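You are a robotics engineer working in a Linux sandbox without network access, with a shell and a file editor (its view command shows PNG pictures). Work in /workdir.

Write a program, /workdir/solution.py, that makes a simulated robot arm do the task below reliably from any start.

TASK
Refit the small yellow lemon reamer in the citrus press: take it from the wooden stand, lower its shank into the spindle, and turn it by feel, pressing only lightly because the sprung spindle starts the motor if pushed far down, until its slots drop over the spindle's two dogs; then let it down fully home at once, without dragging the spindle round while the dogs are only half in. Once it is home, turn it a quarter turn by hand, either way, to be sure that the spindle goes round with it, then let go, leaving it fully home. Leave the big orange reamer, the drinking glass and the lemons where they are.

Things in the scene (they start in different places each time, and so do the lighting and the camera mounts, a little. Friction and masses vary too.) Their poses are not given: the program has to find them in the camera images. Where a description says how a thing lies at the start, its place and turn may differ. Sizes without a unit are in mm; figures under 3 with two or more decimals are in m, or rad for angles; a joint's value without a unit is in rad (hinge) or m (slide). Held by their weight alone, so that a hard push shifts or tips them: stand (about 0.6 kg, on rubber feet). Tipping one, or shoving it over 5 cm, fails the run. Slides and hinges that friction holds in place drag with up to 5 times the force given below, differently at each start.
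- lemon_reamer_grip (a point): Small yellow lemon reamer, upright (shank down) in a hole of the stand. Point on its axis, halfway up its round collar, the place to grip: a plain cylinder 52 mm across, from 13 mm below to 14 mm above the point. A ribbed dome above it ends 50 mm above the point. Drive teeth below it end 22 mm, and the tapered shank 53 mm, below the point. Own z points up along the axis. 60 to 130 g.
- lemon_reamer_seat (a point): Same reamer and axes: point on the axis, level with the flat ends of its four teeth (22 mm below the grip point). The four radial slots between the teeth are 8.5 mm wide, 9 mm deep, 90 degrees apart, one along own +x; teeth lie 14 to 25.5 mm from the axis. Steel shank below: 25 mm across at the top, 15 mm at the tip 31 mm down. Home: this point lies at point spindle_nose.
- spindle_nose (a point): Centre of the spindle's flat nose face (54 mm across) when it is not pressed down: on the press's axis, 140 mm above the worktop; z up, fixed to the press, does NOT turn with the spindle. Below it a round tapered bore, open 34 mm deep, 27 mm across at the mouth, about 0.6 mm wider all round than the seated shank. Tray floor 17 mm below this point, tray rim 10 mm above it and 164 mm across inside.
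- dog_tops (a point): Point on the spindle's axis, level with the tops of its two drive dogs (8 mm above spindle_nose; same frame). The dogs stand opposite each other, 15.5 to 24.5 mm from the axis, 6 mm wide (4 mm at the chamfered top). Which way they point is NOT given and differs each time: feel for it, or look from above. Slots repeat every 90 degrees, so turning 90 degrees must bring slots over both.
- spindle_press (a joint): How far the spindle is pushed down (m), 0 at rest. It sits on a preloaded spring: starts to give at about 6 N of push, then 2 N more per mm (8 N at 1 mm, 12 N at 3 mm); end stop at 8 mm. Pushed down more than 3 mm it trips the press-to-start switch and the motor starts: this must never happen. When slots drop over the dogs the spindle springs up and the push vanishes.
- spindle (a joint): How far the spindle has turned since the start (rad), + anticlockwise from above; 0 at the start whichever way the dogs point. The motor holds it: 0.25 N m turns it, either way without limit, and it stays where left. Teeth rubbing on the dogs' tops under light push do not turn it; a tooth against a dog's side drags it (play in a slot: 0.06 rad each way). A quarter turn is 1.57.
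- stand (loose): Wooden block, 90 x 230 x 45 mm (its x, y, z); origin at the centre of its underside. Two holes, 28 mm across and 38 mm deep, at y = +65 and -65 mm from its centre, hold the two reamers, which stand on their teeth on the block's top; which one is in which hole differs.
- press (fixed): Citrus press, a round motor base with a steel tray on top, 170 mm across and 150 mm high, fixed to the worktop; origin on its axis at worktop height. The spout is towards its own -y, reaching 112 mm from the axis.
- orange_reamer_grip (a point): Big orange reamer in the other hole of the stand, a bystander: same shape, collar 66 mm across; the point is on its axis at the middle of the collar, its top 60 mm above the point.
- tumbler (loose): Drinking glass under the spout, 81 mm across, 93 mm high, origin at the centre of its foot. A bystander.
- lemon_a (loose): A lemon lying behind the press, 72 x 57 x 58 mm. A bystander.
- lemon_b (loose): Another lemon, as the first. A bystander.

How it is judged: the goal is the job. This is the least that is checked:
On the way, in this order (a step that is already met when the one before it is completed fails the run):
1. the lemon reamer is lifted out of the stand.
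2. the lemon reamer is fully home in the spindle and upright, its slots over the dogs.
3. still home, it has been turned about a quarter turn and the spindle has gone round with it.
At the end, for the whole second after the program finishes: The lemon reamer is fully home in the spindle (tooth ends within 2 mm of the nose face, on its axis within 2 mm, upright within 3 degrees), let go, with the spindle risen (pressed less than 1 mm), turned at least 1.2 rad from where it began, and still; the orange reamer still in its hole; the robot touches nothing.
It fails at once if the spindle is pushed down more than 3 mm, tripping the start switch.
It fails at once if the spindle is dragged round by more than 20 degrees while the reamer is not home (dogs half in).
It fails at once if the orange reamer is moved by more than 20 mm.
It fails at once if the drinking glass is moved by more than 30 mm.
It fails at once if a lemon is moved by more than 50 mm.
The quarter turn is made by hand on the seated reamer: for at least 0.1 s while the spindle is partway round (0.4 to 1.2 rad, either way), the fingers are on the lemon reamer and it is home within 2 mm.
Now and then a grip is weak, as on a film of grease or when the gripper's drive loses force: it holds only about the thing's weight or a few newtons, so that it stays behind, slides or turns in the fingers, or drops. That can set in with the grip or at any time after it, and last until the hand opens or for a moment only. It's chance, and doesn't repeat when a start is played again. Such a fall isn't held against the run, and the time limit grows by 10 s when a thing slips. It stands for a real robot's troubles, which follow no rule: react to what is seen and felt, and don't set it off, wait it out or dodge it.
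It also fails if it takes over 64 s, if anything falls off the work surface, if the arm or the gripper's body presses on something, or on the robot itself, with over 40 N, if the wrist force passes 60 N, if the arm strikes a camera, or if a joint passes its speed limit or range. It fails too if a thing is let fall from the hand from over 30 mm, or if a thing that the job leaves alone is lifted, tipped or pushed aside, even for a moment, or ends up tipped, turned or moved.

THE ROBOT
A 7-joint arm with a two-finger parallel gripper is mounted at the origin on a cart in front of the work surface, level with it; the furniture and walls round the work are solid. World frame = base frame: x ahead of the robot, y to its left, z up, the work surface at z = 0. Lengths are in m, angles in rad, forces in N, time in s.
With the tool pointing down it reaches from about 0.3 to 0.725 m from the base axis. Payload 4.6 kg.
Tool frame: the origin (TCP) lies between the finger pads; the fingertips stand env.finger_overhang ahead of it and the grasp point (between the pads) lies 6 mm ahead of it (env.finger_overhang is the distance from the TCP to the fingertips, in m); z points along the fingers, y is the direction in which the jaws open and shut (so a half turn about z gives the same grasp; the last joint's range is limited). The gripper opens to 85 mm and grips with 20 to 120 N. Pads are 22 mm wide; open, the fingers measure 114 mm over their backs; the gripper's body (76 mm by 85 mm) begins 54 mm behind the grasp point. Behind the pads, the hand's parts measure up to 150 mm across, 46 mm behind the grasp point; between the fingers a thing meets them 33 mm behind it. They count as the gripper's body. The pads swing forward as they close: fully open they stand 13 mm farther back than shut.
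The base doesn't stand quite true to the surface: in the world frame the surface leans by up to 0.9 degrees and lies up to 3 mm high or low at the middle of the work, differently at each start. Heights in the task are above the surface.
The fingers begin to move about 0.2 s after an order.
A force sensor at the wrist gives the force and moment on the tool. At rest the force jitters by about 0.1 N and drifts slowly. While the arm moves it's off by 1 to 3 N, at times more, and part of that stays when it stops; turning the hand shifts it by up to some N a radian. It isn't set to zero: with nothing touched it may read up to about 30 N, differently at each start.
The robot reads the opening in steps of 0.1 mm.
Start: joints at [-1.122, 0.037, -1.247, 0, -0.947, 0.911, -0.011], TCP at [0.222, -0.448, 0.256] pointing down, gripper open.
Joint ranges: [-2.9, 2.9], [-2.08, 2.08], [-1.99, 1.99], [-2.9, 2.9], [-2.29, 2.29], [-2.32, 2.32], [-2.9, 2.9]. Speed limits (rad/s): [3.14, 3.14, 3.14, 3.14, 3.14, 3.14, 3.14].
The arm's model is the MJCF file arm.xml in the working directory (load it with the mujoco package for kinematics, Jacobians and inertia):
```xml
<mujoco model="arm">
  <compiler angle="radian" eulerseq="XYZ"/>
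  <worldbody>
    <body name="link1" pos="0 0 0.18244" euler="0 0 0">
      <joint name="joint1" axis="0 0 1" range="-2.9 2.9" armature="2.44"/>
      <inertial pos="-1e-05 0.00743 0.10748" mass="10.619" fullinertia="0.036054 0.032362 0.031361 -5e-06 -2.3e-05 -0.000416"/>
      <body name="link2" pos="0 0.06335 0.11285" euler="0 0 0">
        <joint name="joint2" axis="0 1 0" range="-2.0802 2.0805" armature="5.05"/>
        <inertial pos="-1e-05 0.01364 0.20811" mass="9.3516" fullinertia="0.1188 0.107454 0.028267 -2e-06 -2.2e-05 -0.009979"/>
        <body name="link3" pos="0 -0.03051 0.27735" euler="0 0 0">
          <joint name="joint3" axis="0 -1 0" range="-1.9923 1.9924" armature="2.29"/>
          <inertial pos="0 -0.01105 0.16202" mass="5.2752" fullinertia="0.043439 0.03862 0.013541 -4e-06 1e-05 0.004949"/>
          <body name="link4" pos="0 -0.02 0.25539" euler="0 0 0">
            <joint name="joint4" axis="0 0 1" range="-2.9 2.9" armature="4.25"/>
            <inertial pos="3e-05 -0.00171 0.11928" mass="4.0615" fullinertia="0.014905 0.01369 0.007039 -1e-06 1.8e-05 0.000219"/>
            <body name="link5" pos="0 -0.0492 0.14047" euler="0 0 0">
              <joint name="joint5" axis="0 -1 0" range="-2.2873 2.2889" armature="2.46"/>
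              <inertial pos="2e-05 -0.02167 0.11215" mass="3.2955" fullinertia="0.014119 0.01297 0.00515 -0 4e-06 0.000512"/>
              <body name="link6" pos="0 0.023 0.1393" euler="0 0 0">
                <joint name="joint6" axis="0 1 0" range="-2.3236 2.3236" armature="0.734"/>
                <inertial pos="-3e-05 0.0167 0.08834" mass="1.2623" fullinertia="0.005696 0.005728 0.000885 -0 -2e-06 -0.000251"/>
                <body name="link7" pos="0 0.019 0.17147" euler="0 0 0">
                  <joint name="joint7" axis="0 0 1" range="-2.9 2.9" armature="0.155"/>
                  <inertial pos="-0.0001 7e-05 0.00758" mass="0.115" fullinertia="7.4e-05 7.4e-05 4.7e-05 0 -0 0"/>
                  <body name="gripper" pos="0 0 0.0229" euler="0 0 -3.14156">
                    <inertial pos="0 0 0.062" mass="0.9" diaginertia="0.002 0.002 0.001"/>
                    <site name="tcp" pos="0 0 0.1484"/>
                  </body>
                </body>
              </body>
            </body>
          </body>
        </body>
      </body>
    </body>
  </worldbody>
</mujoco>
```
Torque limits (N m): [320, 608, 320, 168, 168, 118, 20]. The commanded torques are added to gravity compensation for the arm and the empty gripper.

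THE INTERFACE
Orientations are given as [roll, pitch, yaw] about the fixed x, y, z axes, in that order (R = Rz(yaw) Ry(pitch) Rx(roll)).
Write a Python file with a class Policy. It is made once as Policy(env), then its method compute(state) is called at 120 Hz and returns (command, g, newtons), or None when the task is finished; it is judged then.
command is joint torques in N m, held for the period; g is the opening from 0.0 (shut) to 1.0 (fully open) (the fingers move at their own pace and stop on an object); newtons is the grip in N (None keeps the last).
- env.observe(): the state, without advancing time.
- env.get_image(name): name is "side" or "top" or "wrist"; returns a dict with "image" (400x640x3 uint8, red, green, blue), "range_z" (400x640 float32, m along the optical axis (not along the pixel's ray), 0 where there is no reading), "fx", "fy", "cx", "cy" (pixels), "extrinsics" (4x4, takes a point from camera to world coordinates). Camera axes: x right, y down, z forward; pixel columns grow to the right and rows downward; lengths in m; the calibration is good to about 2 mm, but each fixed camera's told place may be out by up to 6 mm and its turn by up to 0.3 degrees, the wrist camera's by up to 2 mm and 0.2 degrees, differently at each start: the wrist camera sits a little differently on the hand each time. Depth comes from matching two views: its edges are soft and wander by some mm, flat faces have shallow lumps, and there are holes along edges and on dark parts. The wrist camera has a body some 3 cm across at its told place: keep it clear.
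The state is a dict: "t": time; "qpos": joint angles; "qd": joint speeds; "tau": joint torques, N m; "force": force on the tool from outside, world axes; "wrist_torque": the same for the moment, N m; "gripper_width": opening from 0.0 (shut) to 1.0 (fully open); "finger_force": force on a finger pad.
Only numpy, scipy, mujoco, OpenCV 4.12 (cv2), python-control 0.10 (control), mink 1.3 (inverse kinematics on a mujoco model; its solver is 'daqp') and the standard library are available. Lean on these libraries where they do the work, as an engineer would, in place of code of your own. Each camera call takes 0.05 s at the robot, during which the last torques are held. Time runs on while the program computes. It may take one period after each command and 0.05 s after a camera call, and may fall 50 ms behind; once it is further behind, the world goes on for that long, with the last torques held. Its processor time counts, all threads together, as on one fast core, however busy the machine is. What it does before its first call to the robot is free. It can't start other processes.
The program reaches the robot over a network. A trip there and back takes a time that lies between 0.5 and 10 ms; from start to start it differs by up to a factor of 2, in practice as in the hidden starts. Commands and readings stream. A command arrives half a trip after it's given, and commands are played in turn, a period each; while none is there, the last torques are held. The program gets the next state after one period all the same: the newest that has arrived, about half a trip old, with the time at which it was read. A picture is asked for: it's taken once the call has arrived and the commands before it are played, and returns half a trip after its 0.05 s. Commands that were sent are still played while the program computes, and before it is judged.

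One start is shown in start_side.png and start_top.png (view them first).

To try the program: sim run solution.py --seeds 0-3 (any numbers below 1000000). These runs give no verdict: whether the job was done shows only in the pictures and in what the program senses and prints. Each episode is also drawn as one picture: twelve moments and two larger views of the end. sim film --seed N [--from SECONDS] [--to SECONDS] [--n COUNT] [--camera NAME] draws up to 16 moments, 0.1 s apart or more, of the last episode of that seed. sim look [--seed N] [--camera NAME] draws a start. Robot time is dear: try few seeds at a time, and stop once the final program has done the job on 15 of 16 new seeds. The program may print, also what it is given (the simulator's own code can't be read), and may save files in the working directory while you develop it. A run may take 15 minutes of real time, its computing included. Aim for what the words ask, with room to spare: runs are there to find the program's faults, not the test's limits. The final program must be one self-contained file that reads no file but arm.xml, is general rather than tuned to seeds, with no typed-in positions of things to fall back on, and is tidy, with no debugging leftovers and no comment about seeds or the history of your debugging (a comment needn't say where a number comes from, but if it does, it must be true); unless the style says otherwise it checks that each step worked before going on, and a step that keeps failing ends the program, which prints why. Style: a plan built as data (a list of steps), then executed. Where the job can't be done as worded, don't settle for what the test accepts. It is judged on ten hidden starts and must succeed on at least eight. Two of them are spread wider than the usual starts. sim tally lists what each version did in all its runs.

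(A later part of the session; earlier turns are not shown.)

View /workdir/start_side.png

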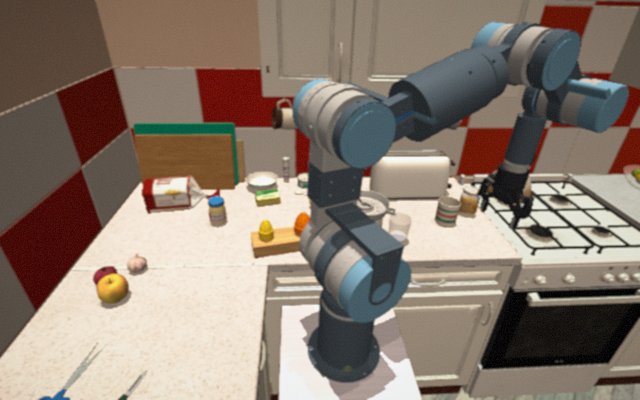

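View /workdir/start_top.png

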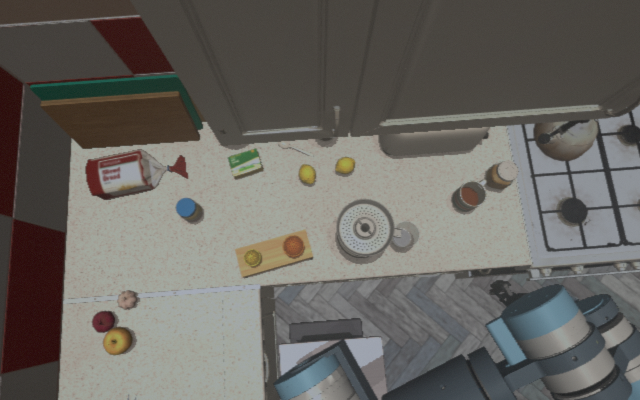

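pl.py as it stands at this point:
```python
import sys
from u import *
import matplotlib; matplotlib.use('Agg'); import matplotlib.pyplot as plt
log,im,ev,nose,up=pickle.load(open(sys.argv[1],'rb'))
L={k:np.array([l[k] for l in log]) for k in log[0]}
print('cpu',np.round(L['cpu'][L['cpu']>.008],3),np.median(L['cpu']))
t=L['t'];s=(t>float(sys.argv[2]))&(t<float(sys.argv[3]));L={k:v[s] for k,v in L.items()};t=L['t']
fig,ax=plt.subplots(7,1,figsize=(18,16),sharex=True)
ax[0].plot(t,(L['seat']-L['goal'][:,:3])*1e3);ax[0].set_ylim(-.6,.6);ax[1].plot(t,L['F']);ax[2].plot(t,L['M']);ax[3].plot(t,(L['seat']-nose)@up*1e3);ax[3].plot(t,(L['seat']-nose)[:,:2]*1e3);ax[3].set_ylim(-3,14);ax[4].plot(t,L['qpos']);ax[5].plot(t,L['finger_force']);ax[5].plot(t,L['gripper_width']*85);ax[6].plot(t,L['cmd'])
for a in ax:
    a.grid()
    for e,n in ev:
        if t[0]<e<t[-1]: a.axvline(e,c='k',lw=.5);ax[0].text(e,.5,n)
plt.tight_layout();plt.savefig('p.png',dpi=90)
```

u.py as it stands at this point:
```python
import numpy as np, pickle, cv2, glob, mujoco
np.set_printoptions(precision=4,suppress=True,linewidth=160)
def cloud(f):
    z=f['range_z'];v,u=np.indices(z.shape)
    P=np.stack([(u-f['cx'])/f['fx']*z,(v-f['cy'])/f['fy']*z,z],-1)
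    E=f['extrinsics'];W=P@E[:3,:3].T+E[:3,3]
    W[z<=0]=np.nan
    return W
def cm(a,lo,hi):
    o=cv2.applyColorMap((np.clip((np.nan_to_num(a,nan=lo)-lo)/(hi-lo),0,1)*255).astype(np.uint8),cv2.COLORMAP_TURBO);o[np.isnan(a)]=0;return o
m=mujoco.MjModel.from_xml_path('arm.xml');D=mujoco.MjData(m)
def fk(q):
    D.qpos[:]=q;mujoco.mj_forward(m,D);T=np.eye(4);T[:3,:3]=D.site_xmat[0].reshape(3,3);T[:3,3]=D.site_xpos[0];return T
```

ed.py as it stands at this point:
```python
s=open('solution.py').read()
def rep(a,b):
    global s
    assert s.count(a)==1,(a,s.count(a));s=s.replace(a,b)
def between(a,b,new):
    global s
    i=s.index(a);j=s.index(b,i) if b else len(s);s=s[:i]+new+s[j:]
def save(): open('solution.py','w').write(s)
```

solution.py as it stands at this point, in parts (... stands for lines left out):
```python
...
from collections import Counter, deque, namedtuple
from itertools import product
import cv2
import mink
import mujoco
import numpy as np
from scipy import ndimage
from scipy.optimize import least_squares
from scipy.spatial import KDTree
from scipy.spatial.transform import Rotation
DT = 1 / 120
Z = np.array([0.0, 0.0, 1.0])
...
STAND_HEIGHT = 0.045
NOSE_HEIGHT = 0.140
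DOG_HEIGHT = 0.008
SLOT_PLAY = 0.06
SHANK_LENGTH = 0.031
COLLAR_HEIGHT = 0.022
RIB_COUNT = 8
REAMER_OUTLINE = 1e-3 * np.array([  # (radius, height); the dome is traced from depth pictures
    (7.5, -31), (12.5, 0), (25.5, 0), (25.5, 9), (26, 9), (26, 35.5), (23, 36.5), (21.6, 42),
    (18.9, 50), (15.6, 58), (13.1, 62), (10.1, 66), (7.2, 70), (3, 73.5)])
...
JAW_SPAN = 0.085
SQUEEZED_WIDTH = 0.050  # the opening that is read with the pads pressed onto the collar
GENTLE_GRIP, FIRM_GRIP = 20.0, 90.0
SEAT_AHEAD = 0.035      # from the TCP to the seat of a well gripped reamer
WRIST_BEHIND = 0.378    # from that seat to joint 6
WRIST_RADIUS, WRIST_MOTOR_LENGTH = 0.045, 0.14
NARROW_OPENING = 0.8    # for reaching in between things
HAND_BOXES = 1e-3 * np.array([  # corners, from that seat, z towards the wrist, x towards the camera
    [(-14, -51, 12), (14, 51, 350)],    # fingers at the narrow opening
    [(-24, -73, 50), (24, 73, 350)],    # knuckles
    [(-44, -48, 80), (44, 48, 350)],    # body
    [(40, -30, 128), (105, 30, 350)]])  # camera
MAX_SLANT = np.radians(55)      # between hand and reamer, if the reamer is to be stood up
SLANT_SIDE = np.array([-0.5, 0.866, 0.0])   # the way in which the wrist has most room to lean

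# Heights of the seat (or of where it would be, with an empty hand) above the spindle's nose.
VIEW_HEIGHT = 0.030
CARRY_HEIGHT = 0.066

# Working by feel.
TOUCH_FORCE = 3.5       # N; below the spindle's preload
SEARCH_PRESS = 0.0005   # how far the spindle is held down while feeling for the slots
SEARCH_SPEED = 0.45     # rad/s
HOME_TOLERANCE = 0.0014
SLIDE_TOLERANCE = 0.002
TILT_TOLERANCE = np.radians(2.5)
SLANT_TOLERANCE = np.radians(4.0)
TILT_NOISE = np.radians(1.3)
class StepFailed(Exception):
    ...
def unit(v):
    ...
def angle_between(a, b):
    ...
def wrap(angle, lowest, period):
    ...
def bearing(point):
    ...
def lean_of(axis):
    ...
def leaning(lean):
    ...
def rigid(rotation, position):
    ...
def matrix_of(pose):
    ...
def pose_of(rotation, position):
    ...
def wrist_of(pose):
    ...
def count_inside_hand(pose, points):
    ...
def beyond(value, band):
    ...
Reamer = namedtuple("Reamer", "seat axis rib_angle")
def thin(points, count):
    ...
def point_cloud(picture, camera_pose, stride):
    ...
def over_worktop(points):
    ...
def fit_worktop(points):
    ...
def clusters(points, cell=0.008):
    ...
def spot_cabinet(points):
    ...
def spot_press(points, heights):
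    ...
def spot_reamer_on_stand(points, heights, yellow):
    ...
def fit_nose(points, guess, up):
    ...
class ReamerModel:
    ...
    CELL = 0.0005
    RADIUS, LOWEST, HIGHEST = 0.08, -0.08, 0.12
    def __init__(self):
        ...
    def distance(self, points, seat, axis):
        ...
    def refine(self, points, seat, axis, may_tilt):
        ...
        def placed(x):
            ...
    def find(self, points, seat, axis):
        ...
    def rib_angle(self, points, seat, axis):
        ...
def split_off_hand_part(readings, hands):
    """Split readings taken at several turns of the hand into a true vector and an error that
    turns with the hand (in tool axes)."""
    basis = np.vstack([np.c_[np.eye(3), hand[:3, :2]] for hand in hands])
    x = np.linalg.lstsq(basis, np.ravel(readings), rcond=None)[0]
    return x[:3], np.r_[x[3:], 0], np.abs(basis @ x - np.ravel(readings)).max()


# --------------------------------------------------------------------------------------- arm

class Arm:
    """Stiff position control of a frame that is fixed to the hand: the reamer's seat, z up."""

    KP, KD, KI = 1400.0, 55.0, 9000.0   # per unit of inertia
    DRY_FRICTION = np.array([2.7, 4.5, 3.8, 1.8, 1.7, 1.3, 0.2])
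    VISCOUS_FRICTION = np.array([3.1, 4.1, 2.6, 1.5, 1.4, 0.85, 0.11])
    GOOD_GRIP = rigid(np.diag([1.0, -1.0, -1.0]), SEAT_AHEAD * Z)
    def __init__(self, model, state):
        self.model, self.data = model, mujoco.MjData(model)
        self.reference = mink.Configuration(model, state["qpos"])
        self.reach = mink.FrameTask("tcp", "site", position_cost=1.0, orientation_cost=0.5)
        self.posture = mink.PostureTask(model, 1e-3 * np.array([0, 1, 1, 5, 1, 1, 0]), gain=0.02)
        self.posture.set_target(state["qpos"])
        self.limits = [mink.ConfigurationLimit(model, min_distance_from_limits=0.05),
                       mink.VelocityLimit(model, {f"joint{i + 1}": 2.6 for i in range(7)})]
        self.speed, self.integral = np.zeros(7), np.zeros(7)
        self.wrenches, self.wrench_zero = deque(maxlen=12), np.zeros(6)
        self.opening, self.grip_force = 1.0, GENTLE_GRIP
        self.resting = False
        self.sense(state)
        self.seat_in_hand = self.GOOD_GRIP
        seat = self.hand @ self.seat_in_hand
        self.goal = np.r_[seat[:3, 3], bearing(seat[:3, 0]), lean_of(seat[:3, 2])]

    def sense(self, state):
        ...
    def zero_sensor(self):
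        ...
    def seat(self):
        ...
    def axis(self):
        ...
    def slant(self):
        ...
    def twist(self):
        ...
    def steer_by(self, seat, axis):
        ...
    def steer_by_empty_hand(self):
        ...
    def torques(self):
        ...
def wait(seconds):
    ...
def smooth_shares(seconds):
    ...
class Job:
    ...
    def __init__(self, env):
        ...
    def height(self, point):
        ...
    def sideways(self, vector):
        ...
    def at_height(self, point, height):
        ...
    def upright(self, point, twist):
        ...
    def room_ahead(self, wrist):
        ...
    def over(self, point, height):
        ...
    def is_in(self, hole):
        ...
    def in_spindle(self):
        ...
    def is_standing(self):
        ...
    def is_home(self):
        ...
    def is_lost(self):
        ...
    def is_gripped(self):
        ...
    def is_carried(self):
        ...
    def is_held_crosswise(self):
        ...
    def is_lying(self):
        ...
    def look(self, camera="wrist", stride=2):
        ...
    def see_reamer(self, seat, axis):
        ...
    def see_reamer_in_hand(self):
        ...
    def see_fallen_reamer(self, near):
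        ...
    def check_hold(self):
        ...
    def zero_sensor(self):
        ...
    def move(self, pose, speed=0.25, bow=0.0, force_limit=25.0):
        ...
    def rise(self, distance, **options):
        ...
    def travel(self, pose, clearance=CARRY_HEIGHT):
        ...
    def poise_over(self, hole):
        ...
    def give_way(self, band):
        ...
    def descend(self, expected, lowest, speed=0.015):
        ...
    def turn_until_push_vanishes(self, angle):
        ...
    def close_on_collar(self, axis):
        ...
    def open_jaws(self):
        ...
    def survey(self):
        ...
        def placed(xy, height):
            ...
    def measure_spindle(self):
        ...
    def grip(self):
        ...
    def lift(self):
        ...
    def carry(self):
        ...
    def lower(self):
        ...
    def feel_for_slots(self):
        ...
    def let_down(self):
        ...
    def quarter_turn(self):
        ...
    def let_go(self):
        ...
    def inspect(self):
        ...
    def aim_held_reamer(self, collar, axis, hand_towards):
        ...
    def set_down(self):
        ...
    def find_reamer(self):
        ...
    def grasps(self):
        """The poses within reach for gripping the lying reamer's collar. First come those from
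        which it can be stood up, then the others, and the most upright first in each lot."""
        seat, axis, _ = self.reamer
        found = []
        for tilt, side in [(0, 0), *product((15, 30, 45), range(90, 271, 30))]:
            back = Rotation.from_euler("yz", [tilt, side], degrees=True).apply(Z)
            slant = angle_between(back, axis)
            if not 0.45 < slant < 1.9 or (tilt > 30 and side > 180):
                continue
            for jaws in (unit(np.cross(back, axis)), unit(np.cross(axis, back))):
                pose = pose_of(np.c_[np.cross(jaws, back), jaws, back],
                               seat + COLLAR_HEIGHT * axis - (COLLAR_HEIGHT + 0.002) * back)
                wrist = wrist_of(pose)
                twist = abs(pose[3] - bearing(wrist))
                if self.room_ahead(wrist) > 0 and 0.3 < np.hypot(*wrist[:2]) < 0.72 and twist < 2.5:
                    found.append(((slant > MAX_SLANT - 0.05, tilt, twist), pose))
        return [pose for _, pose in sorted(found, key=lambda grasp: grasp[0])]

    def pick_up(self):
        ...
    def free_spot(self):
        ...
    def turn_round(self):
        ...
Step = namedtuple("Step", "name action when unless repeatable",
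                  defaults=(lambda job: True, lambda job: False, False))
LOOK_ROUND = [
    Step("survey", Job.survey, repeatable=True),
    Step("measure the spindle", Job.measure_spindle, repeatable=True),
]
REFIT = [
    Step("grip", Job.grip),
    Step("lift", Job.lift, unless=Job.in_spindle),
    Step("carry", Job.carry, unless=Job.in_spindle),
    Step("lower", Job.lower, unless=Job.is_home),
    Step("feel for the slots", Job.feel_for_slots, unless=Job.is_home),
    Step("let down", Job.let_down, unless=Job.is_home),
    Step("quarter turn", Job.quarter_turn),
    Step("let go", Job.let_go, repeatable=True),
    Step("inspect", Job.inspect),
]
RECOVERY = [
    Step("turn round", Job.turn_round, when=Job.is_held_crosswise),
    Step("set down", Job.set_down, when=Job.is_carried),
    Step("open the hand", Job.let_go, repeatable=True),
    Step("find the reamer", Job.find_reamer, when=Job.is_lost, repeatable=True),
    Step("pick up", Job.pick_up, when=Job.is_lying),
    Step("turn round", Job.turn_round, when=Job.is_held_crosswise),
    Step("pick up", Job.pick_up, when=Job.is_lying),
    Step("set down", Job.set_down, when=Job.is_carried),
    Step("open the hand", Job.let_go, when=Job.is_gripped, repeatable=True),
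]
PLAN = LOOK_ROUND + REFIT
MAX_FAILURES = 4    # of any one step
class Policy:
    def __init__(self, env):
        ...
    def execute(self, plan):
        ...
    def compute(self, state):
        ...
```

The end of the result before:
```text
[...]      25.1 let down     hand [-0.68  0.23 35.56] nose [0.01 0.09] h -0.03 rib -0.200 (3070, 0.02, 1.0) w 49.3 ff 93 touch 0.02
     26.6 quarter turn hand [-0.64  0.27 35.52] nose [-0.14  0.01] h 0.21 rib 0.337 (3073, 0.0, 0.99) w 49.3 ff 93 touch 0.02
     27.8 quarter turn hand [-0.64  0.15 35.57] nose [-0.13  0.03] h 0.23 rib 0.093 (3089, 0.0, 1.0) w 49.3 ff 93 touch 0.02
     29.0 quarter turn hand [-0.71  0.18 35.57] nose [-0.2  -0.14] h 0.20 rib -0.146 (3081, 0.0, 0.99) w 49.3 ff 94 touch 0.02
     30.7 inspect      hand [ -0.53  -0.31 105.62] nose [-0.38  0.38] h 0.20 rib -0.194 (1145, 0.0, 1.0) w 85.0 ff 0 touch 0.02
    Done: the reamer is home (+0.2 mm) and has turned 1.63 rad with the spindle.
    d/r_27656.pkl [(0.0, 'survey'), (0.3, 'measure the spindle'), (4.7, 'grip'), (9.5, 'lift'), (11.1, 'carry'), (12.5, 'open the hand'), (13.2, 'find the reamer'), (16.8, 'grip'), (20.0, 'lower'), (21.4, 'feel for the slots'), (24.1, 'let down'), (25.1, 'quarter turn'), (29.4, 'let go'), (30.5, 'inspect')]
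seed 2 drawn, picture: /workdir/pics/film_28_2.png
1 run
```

```bash
cd /workdir; sim film --seed 0 --from 21 --to 51 --n 16 --camera side; cp $(ls -t pics/* | head -1) m.png; python pl.py d/r_29463.pkl 13 54
```

View /workdir/m.png

View /workdir/p.png

```text
picture: /workdir/pics/part_0_0.png
cpu [0.043 0.025 0.02  0.023 0.022 0.03  0.022 0.025 0.012 0.035 0.035 0.013 0.011 0.015 0.014 0.012 0.012 0.011 0.011 0.024 0.026 0.018 0.013 0.015 0.016 0.014
 0.014 0.009 0.021 0.01  0.021 0.022 0.021 0.026 0.014 0.013 0.013 0.01  0.011 0.011 0.011 0.016 0.03  0.01  0.032 0.033 0.03  0.029 0.023 0.022 0.026 0.023
 0.023 0.024] 0.0
```

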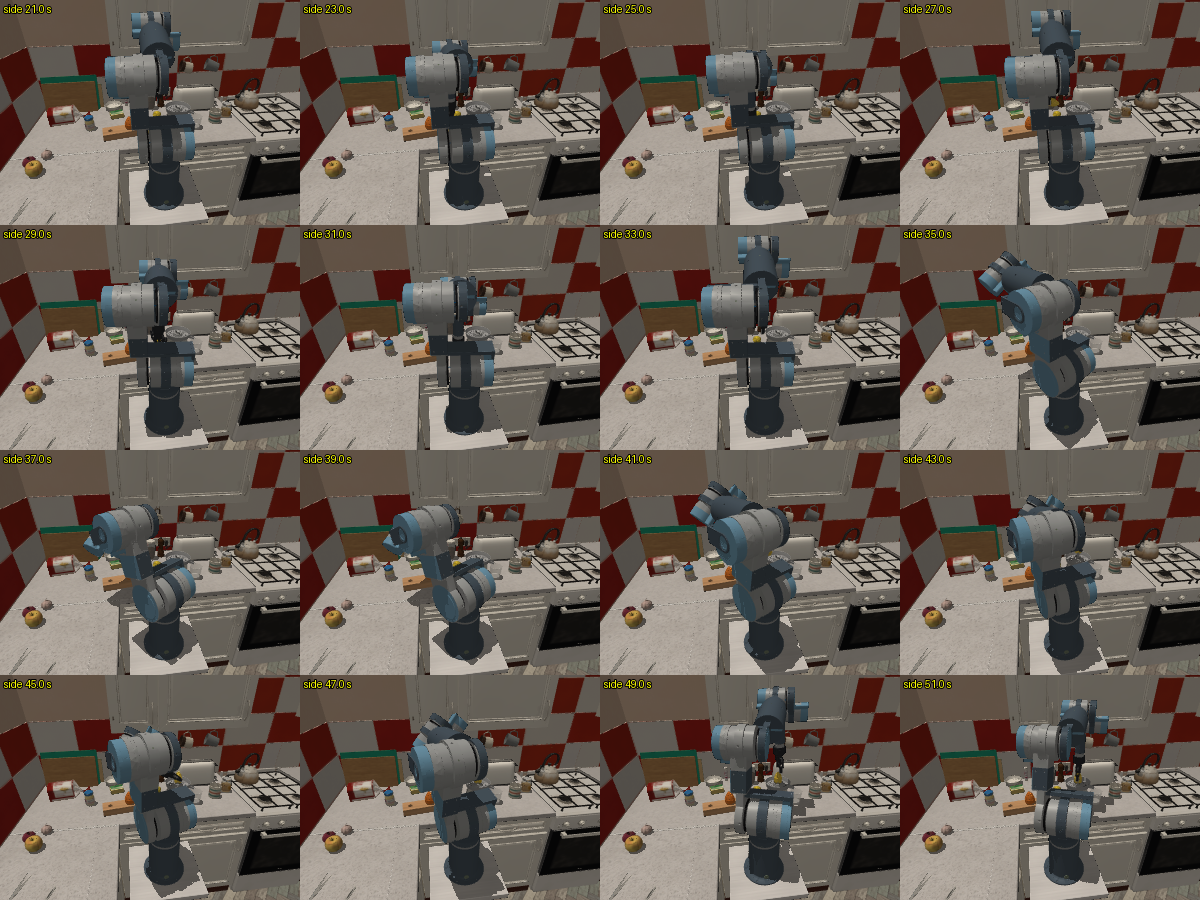

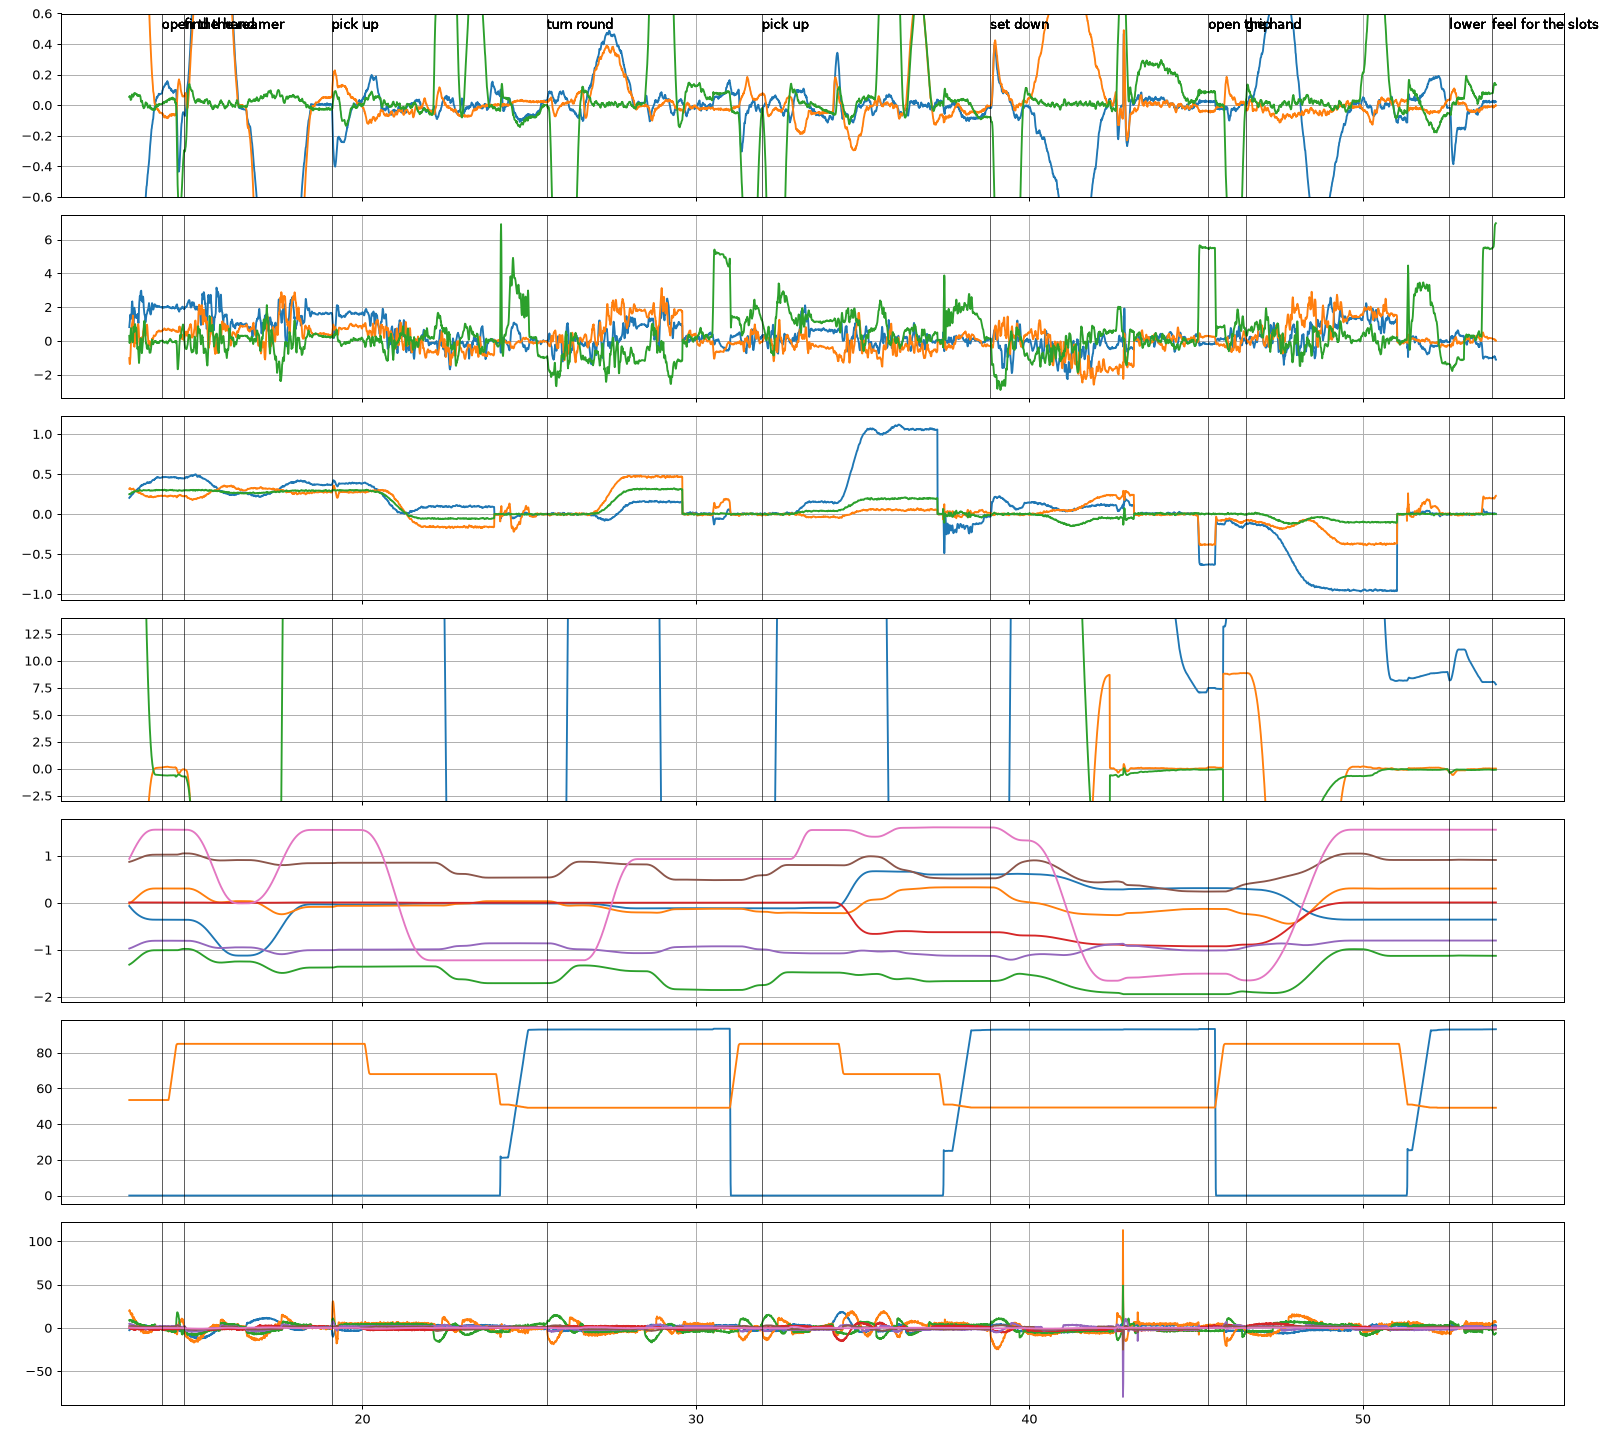

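```bash
cd /workdir; cat > a5.py <<'E'
from u import *
import solution as S, mink
from scipy.spatial.transform import Rotation as Ro
st=pickle.load(open(glob.glob('d/s_*')[0],'rb'))['state']
def go(a,pose,Q):
    s=a.goal.copy()
    for u in S.smooth_shares(1.2):
        a.goal=s+u*(pose-s);a.torques();Q.append(a.reference.q)
for w in([0,1,1,5,1,1,0],[0,1,2,5,1,.7,0],[0,1,3,5,1,1,0]):
  for az in(120,105):
    print(w,az)
    for p in[(.55,-.2,.14),(.44,-.16,.14),(.43,-.28,.14),(.43,-.05,.14),(.42,0,.005),(.38,.4,.005)]:
        a=S.Arm(m,st);a.posture.set_cost(1e-3*np.array(w));Q=[];p=np.array(p);hi=np.r_[p[:2],.22]
        go(a,np.r_[hi,S.bearing(p),0,0],Q);qu=Q[-1]
        R=Ro.from_euler('yz',[47,az],degrees=True).as_matrix()
        for x in(hi,p,hi): go(a,S.pose_of(R,x),Q)
        go(a,np.r_[hi,S.bearing(p),0,0],Q);Q=np.array(Q);r=[]
        for q in Q[::5]: fk(q);r.append(np.hypot(*D.xpos[5:7,:2].T))
        print('  ',p,'min',Q.min(0)[1:6].round(2),'upright',qu[[1,2,4,5]].round(2),'r5,r6',np.min(r,0).round(3))
E
python a5.py
```

```text
[0, 1, 1, 5, 1, 1, 0] 120
   [ 0.55 -0.2   0.14] min [-0.28 -1.94 -0.85 -1.3   0.28] upright [ 0.31 -0.99 -0.8   1.04] r5,r6 [0.322 0.417]
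   [ 0.44 -0.16  0.14] min [-0.58 -1.94 -0.83 -1.8  -0.37] upright [-0.06 -1.34 -1.    0.87] r5,r6 [0.233 0.316]
   [ 0.43 -0.28  0.14] min [-0.5  -1.94 -0.88 -2.01 -0.9 ] upright [ 0.08 -1.21 -0.93  0.93] r5,r6 [0.253 0.298]
   [ 0.43 -0.05  0.14] min [-0.48 -1.94 -0.8  -1.46  0.2 ] upright [-0.17 -1.42 -1.05  0.83] r5,r6 [0.257 0.35 ]
   [0.42  0.    0.005] min [-0.42 -1.94 -0.78 -1.4   0.09] upright [-0.21 -1.45 -1.07  0.82] r5,r6 [0.27  0.365]
   [0.38  0.4   0.005] min [-0.48 -1.61 -0.68 -1.59  0.39] upright [ 0.35 -0.84 -1.25  0.71] r5,r6 [0.231 0.294]
[0, 1, 1, 5, 1, 1, 0] 105
   [ 0.55 -0.2   0.14] min [-0.03 -1.66 -0.83 -1.06  0.41] upright [ 0.31 -0.99 -0.8   1.04] r5,r6 [0.384 0.486]
   [ 0.44 -0.16  0.14] min [-0.36 -1.93 -0.81 -1.25  0.39] upright [-0.06 -1.34 -1.    0.87] r5,r6 [0.292 0.386]
   [ 0.43 -0.28  0.14] min [-0.46 -1.94 -0.83 -1.41 -0.  ] upright [ 0.08 -1.21 -0.93  0.93] r5,r6 [0.271 0.362]
   [ 0.43 -0.05  0.14] min [-0.29 -1.79 -0.76 -1.26  0.54] upright [-0.17 -1.42 -1.05  0.83] r5,r6 [0.303 0.403]
   [0.42  0.    0.005] min [-0.32 -1.79 -0.73 -1.28  0.43] upright [-0.21 -1.45 -1.07  0.82] r5,r6 [0.287 0.384]
   [0.38  0.4   0.005] min [-0.48 -1.61 -0.61 -1.59  0.39] upright [ 0.35 -0.84 -1.25  0.71] r5,r6 [0.231 0.294]
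[0, 1, 2, 5, 1, 0.7, 0] 120
   [ 0.55 -0.2   0.14] min [-0.14 -1.76 -0.85 -1.43 -0.09] upright [ 0.26 -1.08 -0.63  1.17] r5,r6 [0.354 0.417]
   [ 0.44 -0.16  0.14] min [-0.33 -1.94 -0.83 -1.8  -0.37] upright [-0.04 -1.3  -1.06  0.82] r5,r6 [0.292 0.316]
   [ 0.43 -0.28  0.14] min [-0.45 -1.94 -0.88 -2.01 -0.9 ] upright [ 0.07 -1.23 -0.9   0.94] r5,r6 [0.271 0.298]
   [ 0.43 -0.05  0.14] min [-0.28 -1.86 -0.8  -1.69 -0.01] upright [-0.12 -1.35 -1.18  0.73] r5,r6 [0.3  0.35]
   [0.42  0.    0.005] min [-0.26 -1.88 -0.77 -1.64 -0.05] upright [-0.15 -1.37 -1.22  0.7 ] r5,r6 [0.303 0.365]
   [0.38  0.4   0.005] min [-0.46 -1.56 -0.67 -1.6   0.39] upright [ 0.32 -0.88 -1.19  0.75] r5,r6 [0.235 0.294]
[0, 1, 2, 5, 1, 0.7, 0] 105
   [ 0.55 -0.2   0.14] min [ 0.02 -1.53 -0.82 -1.31  0.18] upright [ 0.26 -1.08 -0.63  1.17] r5,r6 [0.385 0.486]
   [ 0.44 -0.16  0.14] min [-0.2  -1.77 -0.8  -1.57  0.05] upright [-0.04 -1.3  -1.06  0.82] r5,r6 [0.326 0.386]
   [ 0.43 -0.28  0.14] min [-0.22 -1.9  -0.84 -1.55 -0.11] upright [ 0.07 -1.23 -0.9   0.94] r5,r6 [0.325 0.362]
   [ 0.43 -0.05  0.14] min [-0.19 -1.65 -0.76 -1.5   0.28] upright [-0.12 -1.35 -1.18  0.73] r5,r6 [0.321 0.403]
   [0.42  0.    0.005] min [-0.23 -1.65 -0.73 -1.47  0.19] upright [-0.15 -1.37 -1.22  0.7 ] r5,r6 [0.306 0.384]
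   [0.38  0.4   0.005] min [-0.46 -1.56 -0.6  -1.6   0.39] upright [ 0.32 -0.88 -1.19  0.75] r5,r6 [0.235 0.294]
[0, 1, 3, 5, 1, 1, 0] 120
   [ 0.55 -0.2   0.14] min [-0.13 -1.69 -0.85 -1.54 -0.25] upright [ 0.24 -1.12 -0.55  1.22] r5,r6 [0.355 0.417]
   [ 0.44 -0.16  0.14] min [-0.29 -1.94 -0.83 -1.9  -0.37] upright [-0.03 -1.29 -1.09  0.8 ] r5,r6 [0.301 0.316]
   [ 0.43 -0.28  0.14] min [-0.37 -1.94 -0.88 -2.01 -0.9 ] upright [ 0.07 -1.23 -0.89  0.95] r5,r6 [0.289 0.299]
   [ 0.43 -0.05  0.14] min [-0.23 -1.8  -0.79 -1.83 -0.16] upright [-0.1  -1.33 -1.23  0.69] r5,r6 [0.309 0.35 ]
   [0.42  0.    0.005] min [-0.22 -1.82 -0.77 -1.78 -0.19] upright [-0.13 -1.34 -1.28  0.65] r5,r6 [0.312 0.365]
   [0.38  0.4   0.005] min [-0.47 -1.57 -0.67 -1.61  0.4 ] upright [ 0.31 -0.9  -1.17  0.76] r5,r6 [0.233 0.294]
[0, 1, 3, 5, 1, 1, 0] 105
   [ 0.55 -0.2   0.14] min [ 0.02 -1.48 -0.82 -1.38  0.12] upright [ 0.24 -1.12 -0.55  1.22] r5,r6 [0.386 0.486]
   [ 0.44 -0.16  0.14] min [-0.15 -1.71 -0.8  -1.71 -0.09] upright [-0.03 -1.29 -1.09  0.8 ] r5,r6 [0.335 0.386]
   [ 0.43 -0.28  0.14] min [-0.17 -1.83 -0.84 -1.74 -0.29] upright [ 0.07 -1.23 -0.89  0.95] r5,r6 [0.335 0.362]
   [ 0.43 -0.05  0.14] min [-0.16 -1.59 -0.76 -1.62  0.16] upright [-0.1  -1.33 -1.23  0.69] r5,r6 [0.327 0.403]
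   [0.42  0.    0.005] min [-0.2  -1.59 -0.73 -1.57  0.08] upright [-0.13 -1.34 -1.28  0.65] r5,r6 [0.314 0.384]
   [0.38  0.4   0.005] min [-0.47 -1.57 -0.6  -1.61  0.4 ] upright [ 0.31 -0.9  -1.17  0.76] r5,r6 [0.233 0.294]
```

```bash
cd /workdir; python - <<'E'
from ed import *
rep("np.array([-0.5, 0.866, 0.0])   #","np.array([-0.259, 0.966, 0.0])     #")
rep("1e-3 * np.array([0, 1, 1, 5, 1, 1, 0]), gain=0.02)","self.POSTURE_COST, gain=0.02)")
rep("    GOOD_GRIP = ","    POSTURE_COST = 1e-3 * np.array([0, 1, 2, 5, 1, 0.7, 0])\n    GOOD_GRIP = ")
rep("range(90, 271, 30)","range(90, 271, 15)")
save()
E
cat > inj.py <<'E'
def inject(s,st,o):
    if not _IM: return o
    step,T,g=DROPS.get(int(_IM[0]['extrinsics'][0,3]*1e5),('x',0,0))
    if 't' not in s.mem and s.job.cur==step and st['t']-s.job.t0>T-.2: s.mem['t']=1
    if s.mem.get('t')==1:
        if o[1]>.5: s.mem['t']=2
        else: return o[0],g,o[2]
    return o
_sense=Arm.sense
def _sn(self,st): _sense(self,st); self.squeeze=93   # as with grease: the pad force tells nothing
Arm.sense=_sn
E
cat solution.py devtail.py inj.py > dev.py; echo "VERB=False;DROPS={27454:('lift',.2,.615),29363:('feel for the slots',.6,.607),28560:('quarter turn',1.9,.607),30848:('carry',1.05,.63),27104:('lower',1.0,.615)}" >> dev.py; sim run dev.py --seeds 3-7
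```

```text
seed 3: ran (30.06 s, 0.2 s of it while the program computed)
  peaks (forces smoothed over 0.04 s; joint_speed as a share of its limit): {'wrist_N': 7.64, 'joint_speed': 0.75}
  printed:
    Step 'lift' failed at 9.9 s: the reamer has slid 15.6 mm in the fingers and leans 0 degrees.
    Done: the reamer is home (+0.0 mm) and has turned 1.63 rad with the spindle.
    d/r_27454.pkl [(0.0, 'survey'), (0.3, 'measure the spindle'), (4.5, 'grip'), (9.3, 'lift'), (9.9, 'open the hand'), (11.0, 'grip'), (14.2, 'lift'), (15.8, 'carry'), (17.6, 'lower'), (20.0, 'feel for the slots'), (22.0, 'let down'), (23.0, 'quarter turn'), (27.2, 'let go'), (28.4, 'inspect')]
seed 4: ran (36.51 s, 0.15 s of it while the program computed)
  peaks (forces smoothed over 0.04 s; joint_speed as a share of its limit): {'wrist_N': 13.38, 'joint_speed': 0.79}
  printed:
    Step 'carry' failed at 13.8 s: the reamer is not where it should be.
    Step 'pick up' failed at 21.4 s: the hand met something on its way.
    Step 'pick up' failed at 25.9 s: the hand met something on its way.
    Step 'pick up' failed at 30.5 s: the hand met something on its way.
    Step 'pick up' failed at 35.1 s: the hand met something on its way.
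    Giving up: step 'pick up' keeps failing.
    d/r_30848.pkl [(0.0, 'survey'), (0.3, 'measure the spindle'), (5.1, 'grip'), (10.3, 'lift'), (12.0, 'carry'), (13.8, 'open the hand'), (14.4, 'find the reamer'), (18.7, 'pick up'), (21.4, 'open the hand'), (22.4, 'pick up'), (25.9, 'open the hand'), (27.0, 'pick up'), (30.5, 'open the hand'), (31.5, 'pick up')]
seed 5: ran (28.97 s, 0.16 s of it while the program computed)
  peaks (forces smoothed over 0.04 s; joint_speed as a share of its limit): {'wrist_N': 8.75, 'joint_speed': 0.74}
  printed:
    Step 'lower' failed at 17.7 s: the teeth were not felt to land on the spindle.
    Done: the reamer is home (-0.0 mm) and has turned 1.63 rad with the spindle.
    d/r_27104.pkl [(0.0, 'survey'), (0.3, 'measure the spindle'), (4.8, 'grip'), (9.9, 'lift'), (11.6, 'carry'), (13.6, 'lower'), (17.7, 'open the hand'), (18.8, 'grip'), (21.9, 'quarter turn'), (26.2, 'let go'), (27.3, 'inspect')]
seed 6: ran (33.17 s, 0.12 s of it while the program computed)
  peaks (forces smoothed over 0.04 s; joint_speed as a share of its limit): {'wrist_N': 6.43, 'joint_speed': 0.74}
  printed:
    Step 'let down' failed at 17.2 s: it stopped 7.7 mm short.
    Done: the reamer is home (+0.2 mm) and has turned 1.62 rad with the spindle.
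    d/r_29363.pkl [(0.0, 'survey'), (0.3, 'measure the spindle'), (4.8, 'grip'), (9.8, 'lift'), (11.5, 'carry'), (13.5, 'lower'), (15.9, 'feel for the slots'), (16.8, 'let down'), (17.2, 'open the hand'), (18.3, 'grip'), (21.6, 'lower'), (22.9, 'feel for the slots'), (25.2, 'let down'), (26.2, 'quarter turn'), (30.4, 'let go'), (31.6, 'inspect')]
seed 7: ran (34.34 s, 0.15 s of it while the program computed)
  peaks (forces smoothed over 0.04 s; joint_speed as a share of its limit): {'wrist_N': 6.76, 'joint_speed': 0.74}
  printed:
    Step 'quarter turn' failed at 22.7 s: the reamer turned 0.37 rad in the fingers.
    Done: the reamer is home (+0.1 mm) and has turned 1.63 rad with the spindle.
    d/r_28560.pkl [(0.0, 'survey'), (0.3, 'measure the spindle'), (4.9, 'grip'), (9.8, 'lift'), (11.4, 'carry'), (13.3, 'lower'), (15.6, 'feel for the slots'), (19.0, 'let down'), (20.0, 'quarter turn'), (22.7, 'open the hand'), (23.9, 'grip'), (28.5, 'quarter turn'), (31.6, 'let go'), (32.7, 'inspect')]
seed 3 drawn, picture: /workdir/pics/film_33_3.png
seed 4 drawn, picture: /workdir/pics/film_33_4.png
seed 5 drawn, picture: /workdir/pics/film_33_5.png
seed 6 drawn, picture: /workdir/pics/film_33_6.png
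seed 7 drawn, picture: /workdir/pics/film_33_7.png
5 run
```

View /workdir/pics/film_33_4.png

```bash
cd /workdir; sim film --seed 4 --from 19 --to 21.5 --n 8 --camera wrist; cp $(ls -t pics/* | head -1) m.png; python -c "
from u import *
import solution as S
log,im,ev,nose,up=pickle.load(open('d/r_30848.pkl','rb'));print(nose)
for l in [l for l in log if 21.1<l['t']<21.45][::3]: print(l['t'],l['goal'],l['F'],l['M'],l['qpos'])
"
```

View /workdir/m.png

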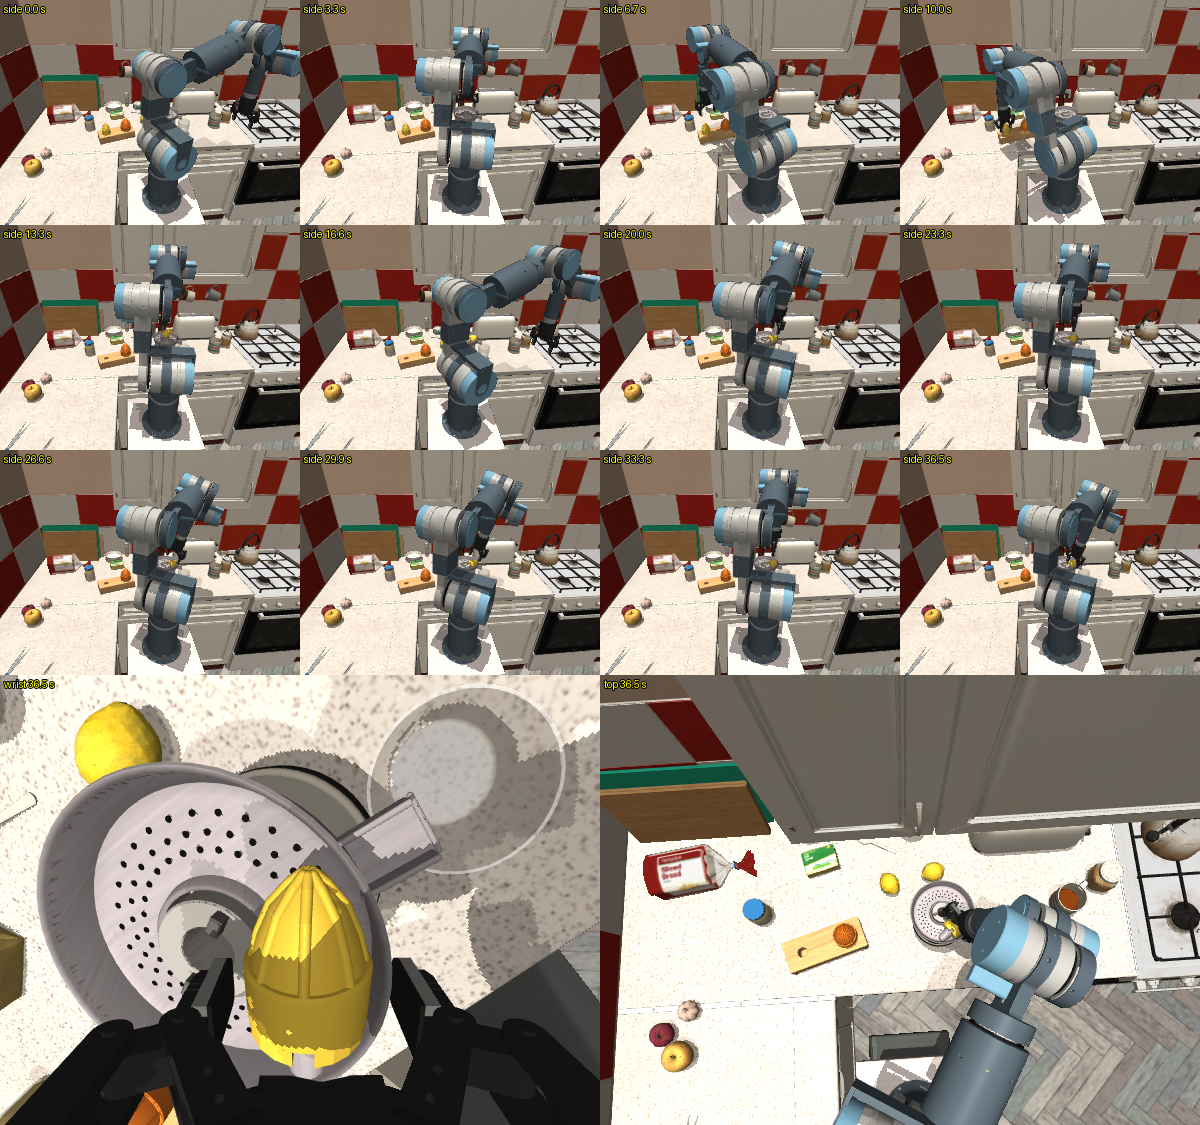

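```text
picture: /workdir/pics/part_1_4.png
[ 0.5326 -0.1044  0.1432]
21.1083 [ 0.4897 -0.138   0.1666 -0.9001  0.2267 -0.1309] [-1.3566  0.47    0.4584] [-0.271   0.1106  0.4141] [-0.544   0.0459 -1.3609  0.2654 -1.0369  0.6975  0.3994]
21.1333 [ 0.4901 -0.1373  0.1635 -0.9001  0.2267 -0.1309] [-1.3878  0.3879  0.2778] [-0.2795  0.1054  0.4182] [-0.5424  0.0483 -1.3642  0.2651 -1.0404  0.6882  0.3994]
21.1583 [ 0.4905 -0.1365  0.1604 -0.9001  0.2267 -0.1309] [-1.306   0.3049  0.6337] [-0.2709  0.1129  0.4226] [-0.5408  0.0507 -1.3675  0.2649 -1.0439  0.6787  0.3994]
21.1833 [ 0.4909 -0.1358  0.1572 -0.9001  0.2267 -0.1309] [-1.2703  0.4379  0.1482] [-0.2704  0.1059  0.4126] [-0.5391  0.0533 -1.3709  0.2646 -1.0474  0.6691  0.3994]
21.2083 [ 0.4914 -0.1351  0.1541 -0.9001  0.2267 -0.1309] [-0.8317  0.4319 -0.112 ] [-0.2804  0.1034  0.4155] [-0.5375  0.0559 -1.3741  0.2644 -1.0508  0.6595  0.3994]
21.2333 [ 0.4918 -0.1344  0.151  -0.9001  0.2267 -0.1309] [-0.8215  0.2738 -0.122 ] [-0.2813  0.1091  0.4165] [-0.5359  0.0585 -1.3773  0.2642 -1.0542  0.6501  0.3994]
21.2583 [ 0.4922 -0.1337  0.148  -0.9001  0.2267 -0.1309] [-1.3591  0.5504  0.2191] [-0.2776  0.1057  0.4131] [-0.5343  0.0612 -1.3803  0.264  -1.0574  0.641   0.3994]
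21.2833 [ 0.4926 -0.133   0.1452 -0.9001  0.2267 -0.1309] [-1.1846  0.8026  0.0487] [-0.2816  0.1021  0.4212] [-0.5329  0.0638 -1.3832  0.2638 -1.0604  0.6323  0.3994]
21.3083 [ 0.4929 -0.1324  0.1426 -0.9001  0.2267 -0.1309] [-0.6566  0.4857  0.1712] [-0.2825  0.106   0.4128] [-0.5314  0.0662 -1.3858  0.2636 -1.0633  0.6242  0.3994]
21.3333 [ 0.4932 -0.1318  0.1401 -0.9001  0.2267 -0.1309] [-0.6689  0.4984 -0.1989] [-0.2785  0.1073  0.4214] [-0.5301  0.0685 -1.3882  0.2635 -1.0659  0.6166  0.3994]
21.3583 [ 0.4935 -0.1313  0.1379 -0.9001  0.2267 -0.1309] [-2.5352 -0.8004  1.5963] [-0.5321  0.416   0.4617] [-0.5289  0.0707 -1.3903  0.2633 -1.0683  0.6099  0.3994]
21.3833 [ 0.4936 -0.1312  0.1372 -0.9001  0.2267 -0.1309] [-7.5516 -4.7927  4.2898] [-1.3642  1.4207  0.5857] [-0.5283  0.0724 -1.3917  0.2631 -1.0705  0.6048  0.3994]
21.4083 [ 0.4936 -0.1312  0.1372 -0.9001  0.2267 -0.1309] [-10.7628  -3.4546  -0.9628] [-1.0347  2.0061  0.6424] [-0.5287  0.0722 -1.3907  0.263  -1.0707  0.6048  0.3997]
21.4333 [ 0.4936 -0.1312  0.1372 -0.9001  0.2267 -0.1309] [-7.1121 -4.883  -0.8802] [-1.3654  1.2398  0.5714] [-0.5287  0.0727 -1.3906  0.2629 -1.0712  0.6046  0.3998]
```

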